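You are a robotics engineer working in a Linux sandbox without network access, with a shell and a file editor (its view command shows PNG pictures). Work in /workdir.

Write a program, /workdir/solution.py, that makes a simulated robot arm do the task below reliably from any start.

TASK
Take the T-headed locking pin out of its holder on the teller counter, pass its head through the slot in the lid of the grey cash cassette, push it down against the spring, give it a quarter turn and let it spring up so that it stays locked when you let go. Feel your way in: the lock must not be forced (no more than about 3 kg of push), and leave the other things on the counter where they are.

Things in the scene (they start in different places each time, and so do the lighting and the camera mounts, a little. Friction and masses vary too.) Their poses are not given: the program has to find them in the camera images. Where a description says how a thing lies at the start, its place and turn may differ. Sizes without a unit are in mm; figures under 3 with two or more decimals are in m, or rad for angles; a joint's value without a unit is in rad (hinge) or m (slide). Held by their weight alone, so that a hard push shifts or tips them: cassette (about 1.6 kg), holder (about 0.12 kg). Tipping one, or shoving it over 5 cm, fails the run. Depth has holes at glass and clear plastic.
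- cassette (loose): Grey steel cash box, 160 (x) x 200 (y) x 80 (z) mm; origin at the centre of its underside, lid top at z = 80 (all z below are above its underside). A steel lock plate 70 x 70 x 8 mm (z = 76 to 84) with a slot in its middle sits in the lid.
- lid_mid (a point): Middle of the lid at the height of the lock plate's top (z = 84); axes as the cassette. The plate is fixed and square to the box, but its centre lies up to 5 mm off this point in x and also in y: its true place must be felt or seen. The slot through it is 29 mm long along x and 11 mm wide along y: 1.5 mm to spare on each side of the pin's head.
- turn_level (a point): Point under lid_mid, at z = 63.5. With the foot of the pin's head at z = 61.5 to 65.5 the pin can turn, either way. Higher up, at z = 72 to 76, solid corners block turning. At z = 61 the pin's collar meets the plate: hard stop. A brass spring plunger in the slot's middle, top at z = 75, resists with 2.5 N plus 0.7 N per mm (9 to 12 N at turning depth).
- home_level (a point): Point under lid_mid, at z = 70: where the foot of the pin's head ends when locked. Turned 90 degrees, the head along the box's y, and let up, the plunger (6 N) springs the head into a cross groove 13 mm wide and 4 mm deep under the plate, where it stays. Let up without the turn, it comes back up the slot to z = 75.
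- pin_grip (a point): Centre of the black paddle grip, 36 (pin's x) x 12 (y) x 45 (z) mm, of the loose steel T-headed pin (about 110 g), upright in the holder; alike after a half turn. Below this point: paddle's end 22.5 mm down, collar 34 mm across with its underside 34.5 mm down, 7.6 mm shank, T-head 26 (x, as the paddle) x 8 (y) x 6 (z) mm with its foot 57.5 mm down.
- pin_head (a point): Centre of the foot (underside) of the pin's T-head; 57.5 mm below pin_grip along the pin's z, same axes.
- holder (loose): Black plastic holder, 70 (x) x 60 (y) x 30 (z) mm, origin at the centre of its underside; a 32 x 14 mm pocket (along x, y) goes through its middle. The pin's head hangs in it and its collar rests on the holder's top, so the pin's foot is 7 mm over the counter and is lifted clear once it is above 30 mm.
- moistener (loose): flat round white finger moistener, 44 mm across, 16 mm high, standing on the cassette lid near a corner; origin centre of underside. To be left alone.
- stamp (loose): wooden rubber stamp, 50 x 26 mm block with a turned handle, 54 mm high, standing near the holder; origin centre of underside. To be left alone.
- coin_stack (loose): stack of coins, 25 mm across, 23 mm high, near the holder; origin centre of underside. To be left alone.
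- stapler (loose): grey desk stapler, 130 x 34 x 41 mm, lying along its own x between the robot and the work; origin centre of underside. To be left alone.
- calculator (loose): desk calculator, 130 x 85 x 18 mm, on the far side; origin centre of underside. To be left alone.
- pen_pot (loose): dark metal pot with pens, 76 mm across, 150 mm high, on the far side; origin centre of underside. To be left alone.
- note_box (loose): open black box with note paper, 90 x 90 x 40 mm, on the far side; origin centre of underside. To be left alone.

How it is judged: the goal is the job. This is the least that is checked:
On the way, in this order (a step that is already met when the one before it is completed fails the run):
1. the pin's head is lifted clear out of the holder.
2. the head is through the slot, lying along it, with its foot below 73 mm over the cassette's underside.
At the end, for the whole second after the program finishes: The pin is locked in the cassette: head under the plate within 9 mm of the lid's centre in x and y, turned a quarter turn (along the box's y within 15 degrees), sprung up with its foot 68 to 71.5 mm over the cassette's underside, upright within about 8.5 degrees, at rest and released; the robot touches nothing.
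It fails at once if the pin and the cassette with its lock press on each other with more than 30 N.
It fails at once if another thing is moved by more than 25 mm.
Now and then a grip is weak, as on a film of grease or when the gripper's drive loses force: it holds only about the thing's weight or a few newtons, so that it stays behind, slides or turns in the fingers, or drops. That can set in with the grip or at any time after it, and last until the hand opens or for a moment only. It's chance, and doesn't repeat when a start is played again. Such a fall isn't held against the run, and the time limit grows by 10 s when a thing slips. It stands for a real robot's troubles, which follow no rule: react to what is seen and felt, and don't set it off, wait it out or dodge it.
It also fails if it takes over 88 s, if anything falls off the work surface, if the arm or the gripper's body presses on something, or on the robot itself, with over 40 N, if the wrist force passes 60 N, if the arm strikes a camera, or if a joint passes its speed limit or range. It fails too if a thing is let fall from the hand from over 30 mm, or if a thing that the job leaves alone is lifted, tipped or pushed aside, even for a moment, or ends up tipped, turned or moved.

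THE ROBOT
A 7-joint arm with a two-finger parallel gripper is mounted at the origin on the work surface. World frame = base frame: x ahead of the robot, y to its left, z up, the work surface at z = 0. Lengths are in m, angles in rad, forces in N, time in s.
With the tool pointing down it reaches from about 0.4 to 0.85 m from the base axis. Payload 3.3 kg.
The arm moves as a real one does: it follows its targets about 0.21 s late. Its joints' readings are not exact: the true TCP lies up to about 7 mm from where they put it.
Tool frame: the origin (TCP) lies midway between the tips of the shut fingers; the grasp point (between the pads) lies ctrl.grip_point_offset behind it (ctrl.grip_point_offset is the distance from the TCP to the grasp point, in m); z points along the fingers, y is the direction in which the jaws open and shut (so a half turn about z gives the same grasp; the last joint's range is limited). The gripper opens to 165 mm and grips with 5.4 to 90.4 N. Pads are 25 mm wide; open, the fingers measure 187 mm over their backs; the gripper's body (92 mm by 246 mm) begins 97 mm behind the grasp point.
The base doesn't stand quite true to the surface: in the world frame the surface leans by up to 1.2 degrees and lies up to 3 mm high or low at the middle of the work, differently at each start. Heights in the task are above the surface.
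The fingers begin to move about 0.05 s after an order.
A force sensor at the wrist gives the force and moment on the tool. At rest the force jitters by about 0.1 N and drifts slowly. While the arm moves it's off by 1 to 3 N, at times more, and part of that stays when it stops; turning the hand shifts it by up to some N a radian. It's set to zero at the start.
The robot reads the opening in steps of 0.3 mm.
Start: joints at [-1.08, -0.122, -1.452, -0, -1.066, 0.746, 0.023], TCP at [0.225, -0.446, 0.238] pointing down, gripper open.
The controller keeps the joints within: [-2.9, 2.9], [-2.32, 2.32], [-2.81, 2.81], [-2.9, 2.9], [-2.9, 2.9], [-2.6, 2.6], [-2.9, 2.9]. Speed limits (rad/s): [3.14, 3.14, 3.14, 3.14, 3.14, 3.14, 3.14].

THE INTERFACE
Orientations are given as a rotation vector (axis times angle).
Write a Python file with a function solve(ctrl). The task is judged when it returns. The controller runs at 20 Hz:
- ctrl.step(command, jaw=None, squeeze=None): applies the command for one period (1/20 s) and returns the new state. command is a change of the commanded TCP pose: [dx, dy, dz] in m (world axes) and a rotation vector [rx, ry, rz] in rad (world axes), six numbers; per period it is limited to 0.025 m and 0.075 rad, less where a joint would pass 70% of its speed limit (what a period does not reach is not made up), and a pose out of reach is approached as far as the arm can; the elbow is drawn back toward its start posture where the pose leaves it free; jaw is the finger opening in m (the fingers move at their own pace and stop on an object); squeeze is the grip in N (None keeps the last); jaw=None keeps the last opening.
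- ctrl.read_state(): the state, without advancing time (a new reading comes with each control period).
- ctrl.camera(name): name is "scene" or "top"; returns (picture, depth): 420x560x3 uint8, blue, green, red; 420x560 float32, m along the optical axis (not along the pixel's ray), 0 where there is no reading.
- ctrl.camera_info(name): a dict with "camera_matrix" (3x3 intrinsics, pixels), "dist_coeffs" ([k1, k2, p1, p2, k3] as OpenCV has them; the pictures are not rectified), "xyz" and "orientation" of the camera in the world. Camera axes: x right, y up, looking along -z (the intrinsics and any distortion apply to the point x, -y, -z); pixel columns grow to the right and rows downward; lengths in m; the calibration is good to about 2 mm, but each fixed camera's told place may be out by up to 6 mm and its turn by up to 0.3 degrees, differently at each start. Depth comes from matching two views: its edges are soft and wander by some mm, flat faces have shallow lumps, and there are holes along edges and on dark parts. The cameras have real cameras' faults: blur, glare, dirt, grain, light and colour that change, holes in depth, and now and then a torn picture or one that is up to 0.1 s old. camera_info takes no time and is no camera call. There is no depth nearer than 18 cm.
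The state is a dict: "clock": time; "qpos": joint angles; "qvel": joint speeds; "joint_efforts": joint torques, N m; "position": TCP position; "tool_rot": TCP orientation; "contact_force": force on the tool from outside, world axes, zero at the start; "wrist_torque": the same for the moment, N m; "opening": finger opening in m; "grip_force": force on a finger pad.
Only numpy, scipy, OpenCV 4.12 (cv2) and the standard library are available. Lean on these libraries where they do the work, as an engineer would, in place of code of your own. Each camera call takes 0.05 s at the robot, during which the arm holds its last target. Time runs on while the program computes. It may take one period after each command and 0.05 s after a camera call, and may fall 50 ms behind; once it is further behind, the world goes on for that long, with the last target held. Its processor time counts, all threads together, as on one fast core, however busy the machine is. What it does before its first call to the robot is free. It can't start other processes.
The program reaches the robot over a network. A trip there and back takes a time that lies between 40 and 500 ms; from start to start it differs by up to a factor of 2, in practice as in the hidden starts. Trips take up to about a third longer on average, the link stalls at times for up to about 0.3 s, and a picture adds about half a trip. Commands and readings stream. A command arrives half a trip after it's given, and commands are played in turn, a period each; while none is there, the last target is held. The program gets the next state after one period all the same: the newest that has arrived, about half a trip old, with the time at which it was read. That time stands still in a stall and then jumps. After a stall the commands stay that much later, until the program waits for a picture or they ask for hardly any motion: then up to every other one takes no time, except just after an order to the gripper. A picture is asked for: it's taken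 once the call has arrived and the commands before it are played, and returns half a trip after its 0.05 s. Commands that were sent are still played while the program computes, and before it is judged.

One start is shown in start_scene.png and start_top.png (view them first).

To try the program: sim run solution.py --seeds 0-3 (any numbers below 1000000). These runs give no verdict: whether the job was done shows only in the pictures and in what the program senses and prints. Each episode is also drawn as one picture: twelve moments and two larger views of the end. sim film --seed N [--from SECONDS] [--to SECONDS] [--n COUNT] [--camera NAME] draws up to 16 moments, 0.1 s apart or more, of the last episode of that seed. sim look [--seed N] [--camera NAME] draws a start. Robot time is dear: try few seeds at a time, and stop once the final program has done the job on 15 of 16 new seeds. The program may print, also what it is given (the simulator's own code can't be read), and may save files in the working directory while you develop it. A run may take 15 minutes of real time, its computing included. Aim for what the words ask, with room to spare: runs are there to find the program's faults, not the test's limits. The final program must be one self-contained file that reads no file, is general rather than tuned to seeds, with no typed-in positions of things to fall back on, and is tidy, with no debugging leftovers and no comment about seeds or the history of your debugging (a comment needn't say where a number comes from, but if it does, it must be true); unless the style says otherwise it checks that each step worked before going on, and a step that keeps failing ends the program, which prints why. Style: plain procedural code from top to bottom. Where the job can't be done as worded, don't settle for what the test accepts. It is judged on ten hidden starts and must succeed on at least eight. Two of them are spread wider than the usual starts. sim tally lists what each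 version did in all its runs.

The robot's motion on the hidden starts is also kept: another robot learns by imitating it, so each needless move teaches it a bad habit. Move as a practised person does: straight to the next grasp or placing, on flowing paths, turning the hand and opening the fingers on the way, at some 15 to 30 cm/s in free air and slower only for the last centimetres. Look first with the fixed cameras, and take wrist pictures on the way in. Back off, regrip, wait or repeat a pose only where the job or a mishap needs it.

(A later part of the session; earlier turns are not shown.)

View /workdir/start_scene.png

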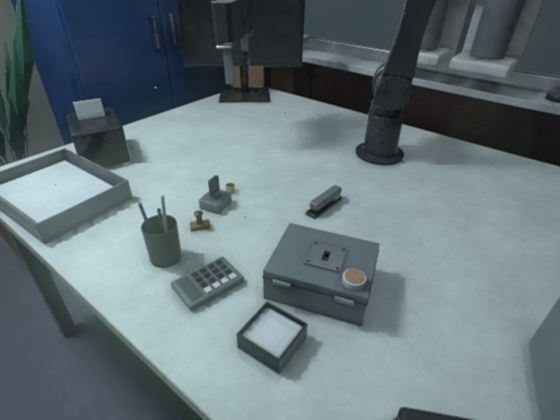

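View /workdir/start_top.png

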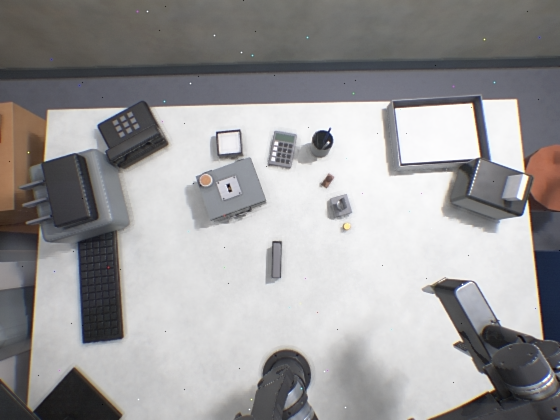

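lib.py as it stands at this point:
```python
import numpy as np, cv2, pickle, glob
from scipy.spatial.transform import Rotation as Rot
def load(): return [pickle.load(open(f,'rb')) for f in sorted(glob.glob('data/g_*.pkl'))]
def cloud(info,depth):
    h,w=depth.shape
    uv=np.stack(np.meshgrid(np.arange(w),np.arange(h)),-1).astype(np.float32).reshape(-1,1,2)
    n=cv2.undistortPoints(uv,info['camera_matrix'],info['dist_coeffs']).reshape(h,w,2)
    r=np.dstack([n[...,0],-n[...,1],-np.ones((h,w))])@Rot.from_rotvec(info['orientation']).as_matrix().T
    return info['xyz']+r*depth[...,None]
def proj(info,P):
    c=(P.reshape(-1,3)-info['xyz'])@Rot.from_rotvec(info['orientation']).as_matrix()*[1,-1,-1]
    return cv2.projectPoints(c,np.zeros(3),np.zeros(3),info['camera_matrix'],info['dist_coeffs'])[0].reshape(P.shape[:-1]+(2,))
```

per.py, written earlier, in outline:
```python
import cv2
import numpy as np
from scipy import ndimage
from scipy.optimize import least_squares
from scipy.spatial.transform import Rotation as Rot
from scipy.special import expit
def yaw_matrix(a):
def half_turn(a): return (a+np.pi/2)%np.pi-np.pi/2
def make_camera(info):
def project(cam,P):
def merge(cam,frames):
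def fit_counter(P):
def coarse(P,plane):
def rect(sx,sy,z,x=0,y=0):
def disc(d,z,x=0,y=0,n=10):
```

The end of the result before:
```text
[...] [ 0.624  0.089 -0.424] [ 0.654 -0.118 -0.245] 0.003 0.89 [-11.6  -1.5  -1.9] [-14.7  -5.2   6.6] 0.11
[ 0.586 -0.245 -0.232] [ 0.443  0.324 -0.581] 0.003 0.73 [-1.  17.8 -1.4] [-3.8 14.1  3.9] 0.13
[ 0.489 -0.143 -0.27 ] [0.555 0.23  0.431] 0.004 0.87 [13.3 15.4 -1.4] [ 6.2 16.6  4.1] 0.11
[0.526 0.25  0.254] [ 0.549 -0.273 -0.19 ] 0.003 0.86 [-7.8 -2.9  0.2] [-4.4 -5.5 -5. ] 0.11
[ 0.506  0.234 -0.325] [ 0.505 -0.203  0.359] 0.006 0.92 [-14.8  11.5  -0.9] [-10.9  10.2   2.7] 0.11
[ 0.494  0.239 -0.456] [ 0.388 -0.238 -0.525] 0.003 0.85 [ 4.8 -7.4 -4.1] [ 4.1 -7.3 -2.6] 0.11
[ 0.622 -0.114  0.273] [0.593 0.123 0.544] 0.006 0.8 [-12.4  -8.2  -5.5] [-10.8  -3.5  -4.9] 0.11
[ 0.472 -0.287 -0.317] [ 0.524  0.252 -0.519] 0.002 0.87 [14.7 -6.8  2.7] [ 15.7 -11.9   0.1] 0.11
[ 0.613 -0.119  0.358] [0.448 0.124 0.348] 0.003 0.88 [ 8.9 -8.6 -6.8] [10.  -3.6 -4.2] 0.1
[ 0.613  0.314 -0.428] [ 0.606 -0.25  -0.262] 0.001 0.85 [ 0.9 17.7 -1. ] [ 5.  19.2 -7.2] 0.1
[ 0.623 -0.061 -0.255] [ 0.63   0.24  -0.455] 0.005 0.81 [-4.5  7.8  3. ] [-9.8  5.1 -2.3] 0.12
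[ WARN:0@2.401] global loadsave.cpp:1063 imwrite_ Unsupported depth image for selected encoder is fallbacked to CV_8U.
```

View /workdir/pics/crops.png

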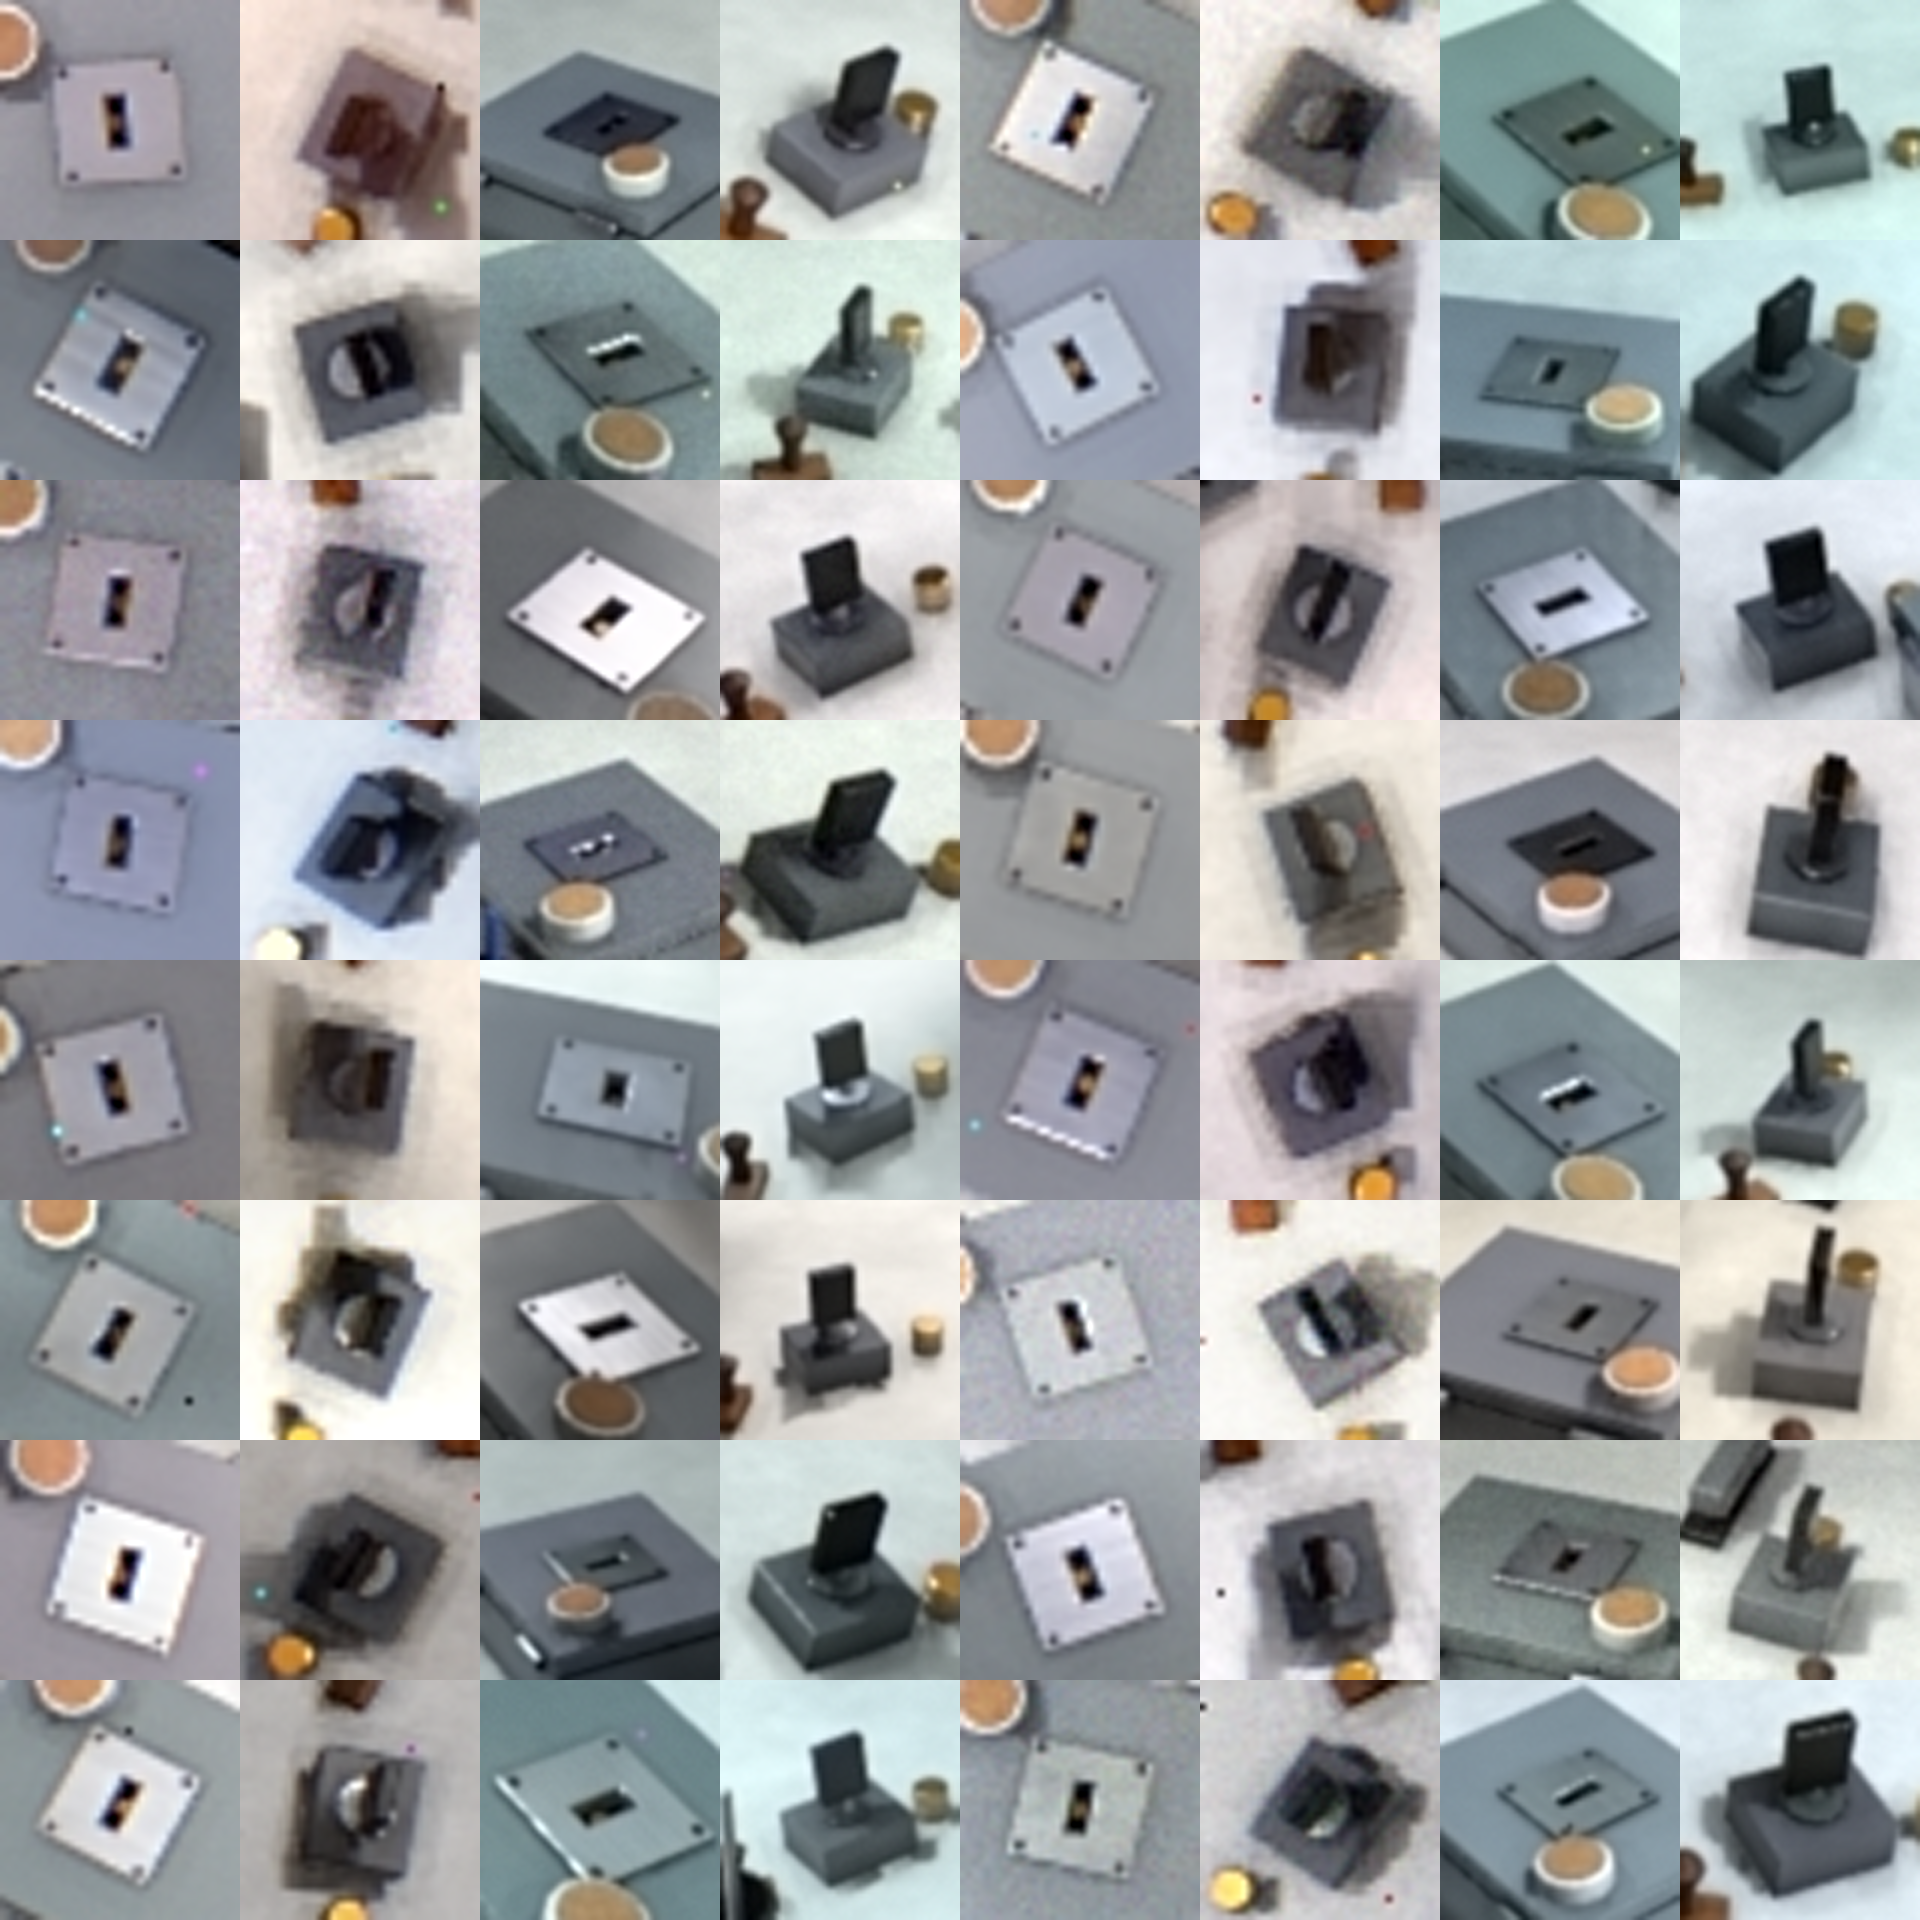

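```bash
cd /workdir; cat >> per.py <<'E'
PLATE=block(70,70,80,84)+[disc(5.5,84,x,y,6) for x in(-28,28) for y in(-28,28)]+[rect(29,11,84),disc(8,75,n=6)]
def counter_axes(plane):
    n=np.array([-plane[0],-plane[1],1]); n/=np.linalg.norm(n)
    return Rot.from_rotvec(np.cross(UP,n)).as_matrix()
def place(view,pose):
    o=np.array([pose[0],pose[1],view['plane']@[pose[0],pose[1],1]])
    return o,view['axes']@yaw_matrix(pose[2])
def coverage(cam,faces,o,R,px,blur=.4):
    uv=project(cam,o+np.vstack(faces)@R.T)
    free=np.ones(len(px)); out=[]
    for q in np.split(uv,np.cumsum([len(f) for f in faces])[:-1])[::-1]:
        e=np.roll(q,-1,0)-q
        if (q[:,0]*e[:,1]-q[:,1]*e[:,0]).sum()>-1: continue
        n=np.c_[e[:,1],-e[:,0]]/np.linalg.norm(e,axis=1)[:,None]
        m=expit((px@n.T-(q*n).sum(1))/blur).prod(1)
        out.append(m*free); free=free*(1-m)
    return np.array(out).T,free
def fit_faces(view,faces,pose,margin,starts=((0,0,0),),blur=.4):
    cam=view['cam']; o,R=place(view,pose)
    hull=cv2.convexHull(project(cam,o+np.vstack(faces)@R.T).round().astype(np.int32))
    mask=np.zeros((420,560),np.uint8); cv2.fillConvexPoly(mask,hull,1); cv2.polylines(mask,[hull],True,1,2*margin)
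    v,u=np.nonzero(mask); px=np.c_[u,v].astype(float); g=view['picture'][v,u].mean(1)
    ramp=np.c_[np.ones(len(px)),(px-px.mean(0))/20]
    def residual(d,b):
        c,free=coverage(cam,faces,*place(view,pose+d*[1e-3,1e-3,.02]),px,b)
        A=np.c_[c,ramp]
        return A@np.linalg.solve(A.T@A+1e-2*np.eye(A.shape[1]),A.T@g)-g
    d=np.array(min(starts,key=lambda d:np.sum(residual(np.array(d,float),1.)**2)),float)
    for b in (.9,blur):
        r=least_squares(residual,d+1e-3,args=(b,),loss='soft_l1',f_scale=.25*g.std(),max_nfev=8,xtol=1e-2,ftol=1e-3); d=r.x
    return pose+d*[1e-3,1e-3,.02],1-r.fun.var()/g.var()
E
cat > v4.py <<'E'
from lib import load
from per import *
import time,itertools
np.set_printoptions(suppress=True,linewidth=200)
D=load(); tiles=[]
for d in D:
    V={}
    for n in ('top','scene'):
        cam=make_camera(d[n+'_info']); pic,P=merge(cam,d[n][:3]); pl=fit_counter(P)
        V[n]=dict(cam=cam,picture=pic,P=P,plane=pl,axes=counter_axes(pl))
    box,pin,_,_=coarse(V['top']['P'],V['top']['plane']); row=[]; t=time.time()
    G=[(x,y,0) for x in(-8,0,8) for y in (-8,0,8)]
    pt=fit_faces(V['top'],PLATE,box,3,G); ps=fit_faces(V['scene'],PLATE,pt[0],4,G)
    hs=fit_faces(V['scene'],HOLDER,pin,5,G); ht=fit_faces(V['top'],HOLDER,np.r_[pin[:2],hs[0][2]],2)
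    f=lambda a:(a*[1000,1000,57.3]).round(1)
    print(f(pt[0]-box),f(ps[0]-pt[0]),'|',f(ht[0]-pin),f(hs[0]-ht[0]),np.round([pt[1],ps[1],ht[1],hs[1]],2),round(time.time()-t,2))
    for n,F,r,w in (('top',PLATE,pt,20),('top',HOLDER,ht,20),('scene',PLATE,ps,30),('scene',HOLDER,hs,30)):
        o,R=place(V[n],r[0]); cam=V[n]['cam']
        u,v=project(cam,o+np.vstack(F)@R.T).mean(0).astype(int)
        c=V[n]['picture'][v-w:v+w,u-w:u+w]; c=(c-c.min())/(c.max()-c.min())*255
        c=cv2.resize(c,(240,240),interpolation=cv2.INTER_CUBIC).clip(0,255).astype(np.uint8)
        for q in F: cv2.polylines(c,[((project(cam,o+q@R.T)-[u-w,v-w]+.5)*120/w-.5).round().astype(np.int32)],True,(0,255,0),1)
        row.append(c)
    tiles.append(np.hstack(row))
cv2.imwrite('pics/crops.png',np.vstack([np.hstack(tiles[i:i+2]) for i in range(0,16,2)]))
E
OPENBLAS_NUM_THREADS=1 python3 v4.py
```

View /workdir/pics/crops.png

```text
[ 3.   5.6 -2. ] [-0.  0.  0.] | [ 0.  -0.  -0.9] [-3.6  3.8  0. ] [0.84 0.82 0.81 0.77] 0.16
[ 1.6  6.9 -0.7] [-4.7  6.  -0. ] | [ 0.  -0.   7.3] [ 0.7  7.8 -0. ] [0.86 0.83 0.84 0.95] 0.15
[-1.2  5.6 -0.4] [-10.8  -1.6  -0.6] | [ 0.   0.  -5.7] [-13.6  -0.4   0. ] [0.87 0.49 0.75 0.71] 0.16
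[-1.   6.  -0.1] [ 9.6 -8.  -2. ] | [ 0.  -0.  -4.6] [  9.5 -10.   -0. ] [0.91 0.79 0.87 0.76] 0.15
[0. 0. 0.] [ 7.6  5.7 -1.9] | [ 0.  -0.   3.6] [ 8.7  1.6 -0. ] [0.51 0.97 0.86 0.94] 0.14
[ 0.3  0.5 -0. ] [-0. -0.  0.] | [-0.  0. -0.] [ 0. -0.  0.] [0.87 0.67 0.82 0.87] 0.12
[1.7 5.  1. ] [ 4.9 -4.6 -1. ] | [-0.  0.  0.] [ 0. -0. -0.] [0.88 0.5  0.79 0.78] 0.13
[4.7 5.1 0. ] [-5.9  7.7 -1.2] | [-0.   0.  -2.2] [-4.4  6.8 -0. ] [0.88 0.86 0.86 0.92] 0.16
[-1.   5.   1.9] [0.3 0.6 0. ] | [0.  0.  0.9] [ 3.6  3.7 -0. ] [0.91 0.89 0.89 0.89] 0.17
[0. 0. 0.] [ 4.4  8.8 -1.9] | [0.  0.  4.2] [ 3.2  9.8 -0. ] [0.57 0.54 0.82 0.84] 0.14
[-3.2  4.9 -1.2] [ 6.2 -2.6  0.7] | [0. 0. 2.] [11.3 -1.  -0. ] [0.87 0.95 0.83 0.89] 0.16
[-1.   4.4  0.1] [-11.6  -0.9   0.1] | [ 0.  -0.  -2.9] [-14.5  -1.3  -0. ] [0.86 0.71 0.71 0.64] 0.15
[-0.  0.  0.] [-0.  0.  0.] | [0.  0.  3.8] [ 5.4 -0.6 -0. ] [0.84 0.7  0.79 0.88] 0.1
[-0.  0.  0.] [-0.  0.  0.] | [-0.   0.  -2.9] [-1.5 -3.8 -0. ] [0.77 0.63 0.81 0.63] 0.1
[ 2.1  4.7 -1.8] [ 0. -0.  0.] | [ 0. -0.  0.] [-0.  0. -0.] [0.91 0.6  0.75 0.89] 0.11
[-1.   5.   1.1] [-13.   -3.8   0.5] | [ 0.   0.  -7.1] [-12.6  -0.5  -0. ] [0.84 0.7  0.72 0.86] 0.18
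```

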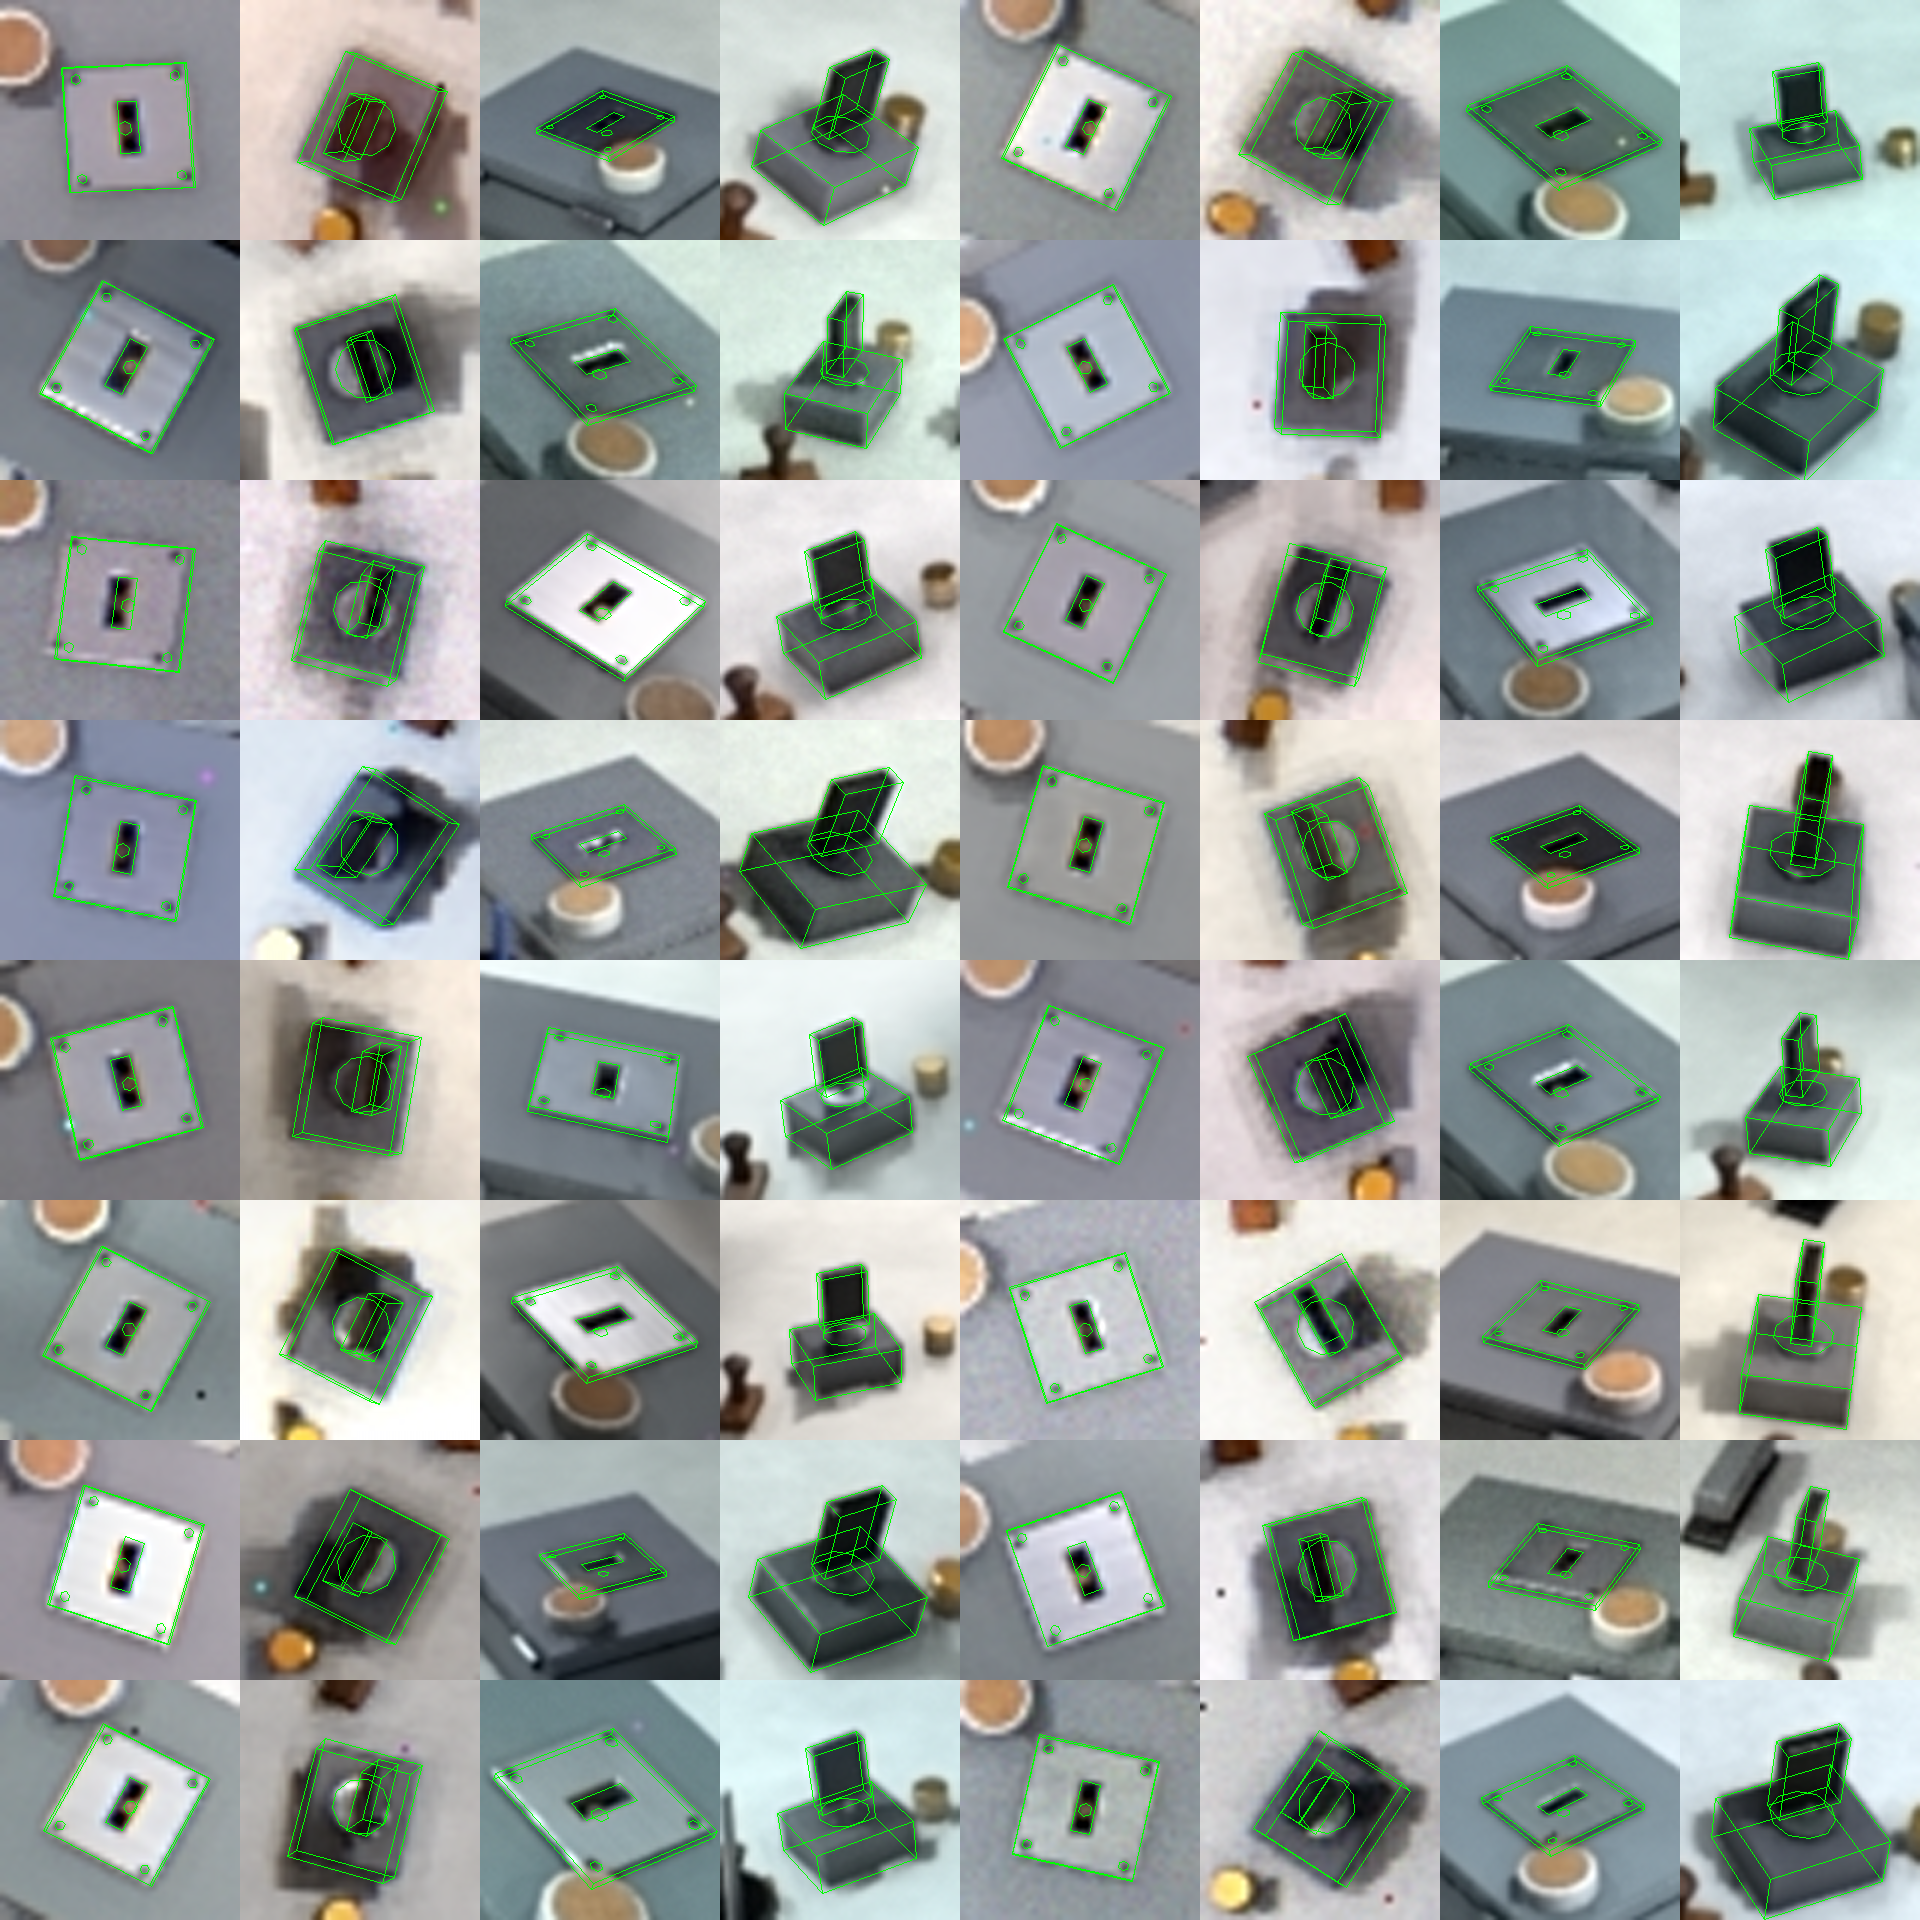

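```bash
cd /workdir; python3 - <<'E'
s=open('per.py').read()
s=s.replace("r=least_squares(residual,d+1e-3,args=(b,),loss='soft_l1',f_scale=.25*g.std(),max_nfev=8,xtol=1e-2,ftol=1e-3); d=r.x","r=least_squares(residual,d,args=(b,),loss='soft_l1',f_scale=.25*g.std(),max_nfev=10,xtol=1e-2,ftol=1e-3); d=r.x")
s=s.replace("key=lambda d:np.sum(residual(np.array(d,float),1.)**2)),float)","key=lambda d:np.sum(residual(np.array(d,float)+2,1.)**2)),float)+2")
s=s.replace("pose+d*[1e-3","pose+(d-2)*[1e-3")
open('per.py','w').write(s)
E
OPENBLAS_NUM_THREADS=1 python3 v4.py
cat per.py > exp1.py; cat >> exp1.py <<'E'
import pickle
def solve(ctrl):
    V={}; rec=dict(log=[],shots=[])
    for n in ('top','scene'):
        cam=make_camera(ctrl.camera_info(n)); fr=[ctrl.camera(n) for _ in range(2)]; pic,P=merge(cam,fr); pl=fit_counter(P)
        V[n]=dict(cam=cam,picture=pic,P=P,plane=pl,axes=counter_axes(pl))
    box,pin,_,_=coarse(V['top']['P'],V['top']['plane'])
    G=[(x,y,0) for x in(-8,0,8) for y in (-8,0,8)]
    pt=fit_faces(V['top'],PLATE,box,3,G)[0]; ps=fit_faces(V['scene'],PLATE,pt,4,G)[0]
    hs=fit_faces(V['scene'],HOLDER,pin,5,G)[0]; ht=fit_faces(V['top'],HOLDER,np.r_[pin[:2],hs[2]],2)[0]
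    rec.update(V=V,pt=pt,ps=ps,hs=hs,ht=ht)
    plane=(V['top']['plane']+V['scene']['plane'])/2; W=dict(plane=plane,axes=counter_axes(plane))
    s=ctrl.read_state(); print('t',s['clock'])
    C=dict(p=s['position'].copy(),R=Rot.from_rotvec(s['tool_rot']))
    def step(p,R,tag='',**k):
        s=ctrl.step(np.r_[p-C['p'],(R*C['R'].inv()).as_rotvec()],**k); C['p']=p.copy(); C['R']=R
        rec['log'].append((tag,p.copy(),R.as_rotvec(),s)); return s
    def move(p,R,T,tag='',**k):
        p0,R0=C['p'],C['R']; rv=(R*R0.inv()).as_rotvec(); n=int(T*20)
        for i in range(1,n+1):
            u=i/n; u=u*u*(3-2*u); s=step(p0+(p-p0)*u,Rot.from_rotvec(rv*u)*R0,tag,**k)
        return s
    def wait(T,tag='',**k): return move(C['p'],C['R'],T,tag,**k)
    def shot(tag): rec['shots'].append((tag,{n:ctrl.camera(n) for n in('top','scene')},ctrl.read_state()))
    F=np.diag([-1,1,-1.])
    o,Rh=place(W,np.r_[(hs[:2]+ht[:2])/2,hs[2]]); Rg=Rot.from_matrix(Rh@F); n=Rh[:,2]
    g=o+n*(.0645+.004-.0115)
    move(g+n*.1,Rg,3,'go',jaw=.05); move(g,Rg,1.2,'down'); s=wait(.6); shot('pre'); print(s['position']-C['p'],s['qpos'])
    wait(1.2,'grip',jaw=0,squeeze=60); shot('grip')
    move(g+n*.11,Rg,1.2,'lift')
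    o,Rc=place(W,np.r_[(pt[:2]+ps[:2])/2,pt[2]]); Rp=Rot.from_matrix(Rc@F)
    z0=o+n*(.084+.0575+.004-.0115)
    move(z0+n*.025,Rp,2,'carry'); s=wait(.6); shot('hover'); print(s['position']-C['p'],s['qpos'])
    move(z0+n*.010+Rc[:,1]*.018,Rp,.8); s=wait(.6); f0=s['contact_force']
    for i in range(150):
        s=step(C['p']-n*.0002,Rp,'touch')
        if (s['contact_force']-f0)[2]>3: break
    wait(.8,'hold'); shot('touch')
    move(C['p']+Rc[:,1]*.005,Rp,1.5,'slide');wait(.5,'hold')
    move(C['p']+n*.01,Rp,1,'up'); wait(.5)
    pickle.dump(rec,open('data/e1_%d.pkl'%int(pt[1]*1000),'wb'))
E
sim run exp1.py --seeds 0-1; ls data pics
```

```text
[ 3.1  5.4 -2. ] [-3.8 -1.6  0.8] | [ 1.9 -0.8 -2.4] [-5.5  4.6  1.5] [0.84 0.84 0.82 0.77] 0.17
[ 1.6  6.9 -0.7] [-4.7  6.  -0. ] | [-0.4 -5.3  8.3] [ 1.1 13.1 -1. ] [0.86 0.83 0.86 0.95] 0.19
[-1.2  5.6 -0.4] [-10.8  -1.6  -0.6] | [ 0.2 -0.2 -7.5] [-13.8  -0.2   1.8] [0.87 0.49 0.75 0.71] 0.2
[-1.   6.  -0.1] [ 9.6 -8.  -2. ] | [ 0.6 -1.2 -6.9] [ 8.9 -8.8  2.3] [0.91 0.79 0.88 0.76] 0.18
[ 0.4  4.  -1.8] [ 7.2  1.7 -0.2] | [-0.1 -1.3  5.4] [ 8.8  3.  -1.8] [0.87 0.97 0.88 0.94] 0.19
[0.9 1.3 0.2] [-3.3 -3.5  0.1] | [-1.7  0.6 -8.9] [-0.9 -3.9  0.3] [0.91 0.92 0.92 0.92] 0.18
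[1.7 5.  1. ] [ 4.9 -4.6 -1. ] | [-1.8  0.4  1.4] [ 4.2 -2.   5. ] [0.88 0.5  0.8  0.83] 0.18
[4.7 5.1 0. ] [-5.9  7.7 -1.2] | [-0.3  0.9 -2.2] [-4.1  5.9 -0. ] [0.88 0.86 0.86 0.92] 0.19
[-1.   5.   1.9] [ 1.1  1.5 -0. ] | [-1.4  3.4  2.3] [ 5.   0.3 -1.4] [0.91 0.92 0.92 0.89] 0.17
[ 0.1  3.1 -0.9] [ 4.4  5.8 -1.2] | [1.7 0.3 3. ] [1.5 9.5 1.2] [0.8  0.54 0.83 0.84] 0.19
[-3.2  4.9 -1.2] [ 6.2 -2.6  0.7] | [ 1.5 -0.6  6.9] [ 9.8 -0.4 -4.9] [0.87 0.95 0.85 0.89] 0.18
[-1.   4.4  0.1] [-11.6  -0.9   0.1] | [-0.9 -1.1  0.6] [-13.6  -0.2  -3.5] [0.86 0.71 0.74 0.64] 0.19
[-2.1  1.5 -0.4] [-0.6 -1.2  0.8] | [1.2 0.8 1.8] [ 4.2 -1.4  2.1] [0.93 0.75 0.8  0.88] 0.16
[-3.6  0.4  0.2] [ 1.3 -2.3 -5.2] | [-1.9 -1.  -6.3] [ 0.4 -2.9  3.4] [0.94 0.66 0.84 0.63] 0.18
[ 2.1  4.7 -1.8] [ 0.7 -2.4  0.4] | [ 0.2 -0.5  2.5] [-2.3  0.6  1.2] [0.91 0.78 0.75 0.89] 0.22
[-1.   5.   1.1] [-13.   -3.8   0.5] | [-1.9  3.9 -8.9] [-10.7  -4.4   1.9] [0.84 0.7  0.75 0.86] 0.2
seed 0: ran (21.12 s, 0.17 s of it while the program computed)
  peaks (forces smoothed over 0.04 s; joint_speed as a share of its limit): {'wrist_N': 14.11, 'joint_speed': 0.35}
  printed:
    t 0.6667
    [-0.00055729 -0.00061138  0.00146442] [-0.16743593 -0.17506011 -1.83316533  0.01352927 -0.9973338   0.48925348
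     -0.47285383]
    [-0.00085264 -0.00108239  0.00136374] [ 0.51573563 -0.00479985 -1.47822929  0.01116964 -0.98412204  0.67933757
      1.00519735]
seed 1: ran (21.85 s, 0.13 s of it while the program computed)
  peaks (forces smoothed over 0.04 s; joint_speed as a share of its limit): {'wrist_N': 11.91, 'joint_speed': 0.25}
  printed:
    t 0.7667
    [0.00093953 0.00048305 0.00155533] [ 0.26771377  0.23377367 -1.45079816  0.00535995 -0.86262312  0.60870353
      0.30824994]
    [0.00055661 0.00084503 0.00116906] [-2.03193270e-01  1.04245625e-01 -1.39564004e+00 -1.00904258e-03
     -9.52317459e-01  7.05788920e-01 -6.52647177e-01]
seed 0 drawn, picture: /workdir/pics/film_18_0.png
seed 1 drawn, picture: /workdir/pics/film_18_1.png
2 run
data:
e1_-126.pkl
e1_269.pkl
g_1799219312667087045.pkl
g_1799219312684335961.pkl
g_1799219312739126492.pkl
g_1799219312740040744.pkl
g_1799219369250531061.pkl
g_1799219369286003783.pkl
g_1799219369313892115.pkl
g_1799219369316233449.pkl
g_1799219374110672103.pkl
g_1799219374424817251.pkl
g_1799219374472997183.pkl
g_1799219374574769144.pkl
g_1799219379370778661.pkl
g_1799219379429883709.pkl
g_1799219379686409961.pkl
g_1799219379800198631.pkl

pics:
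all_scene.png
all_top.png
crops.png
film_18_0.png
film_18_1.png
v0.png
v1.png
v2.png
v3.png
```

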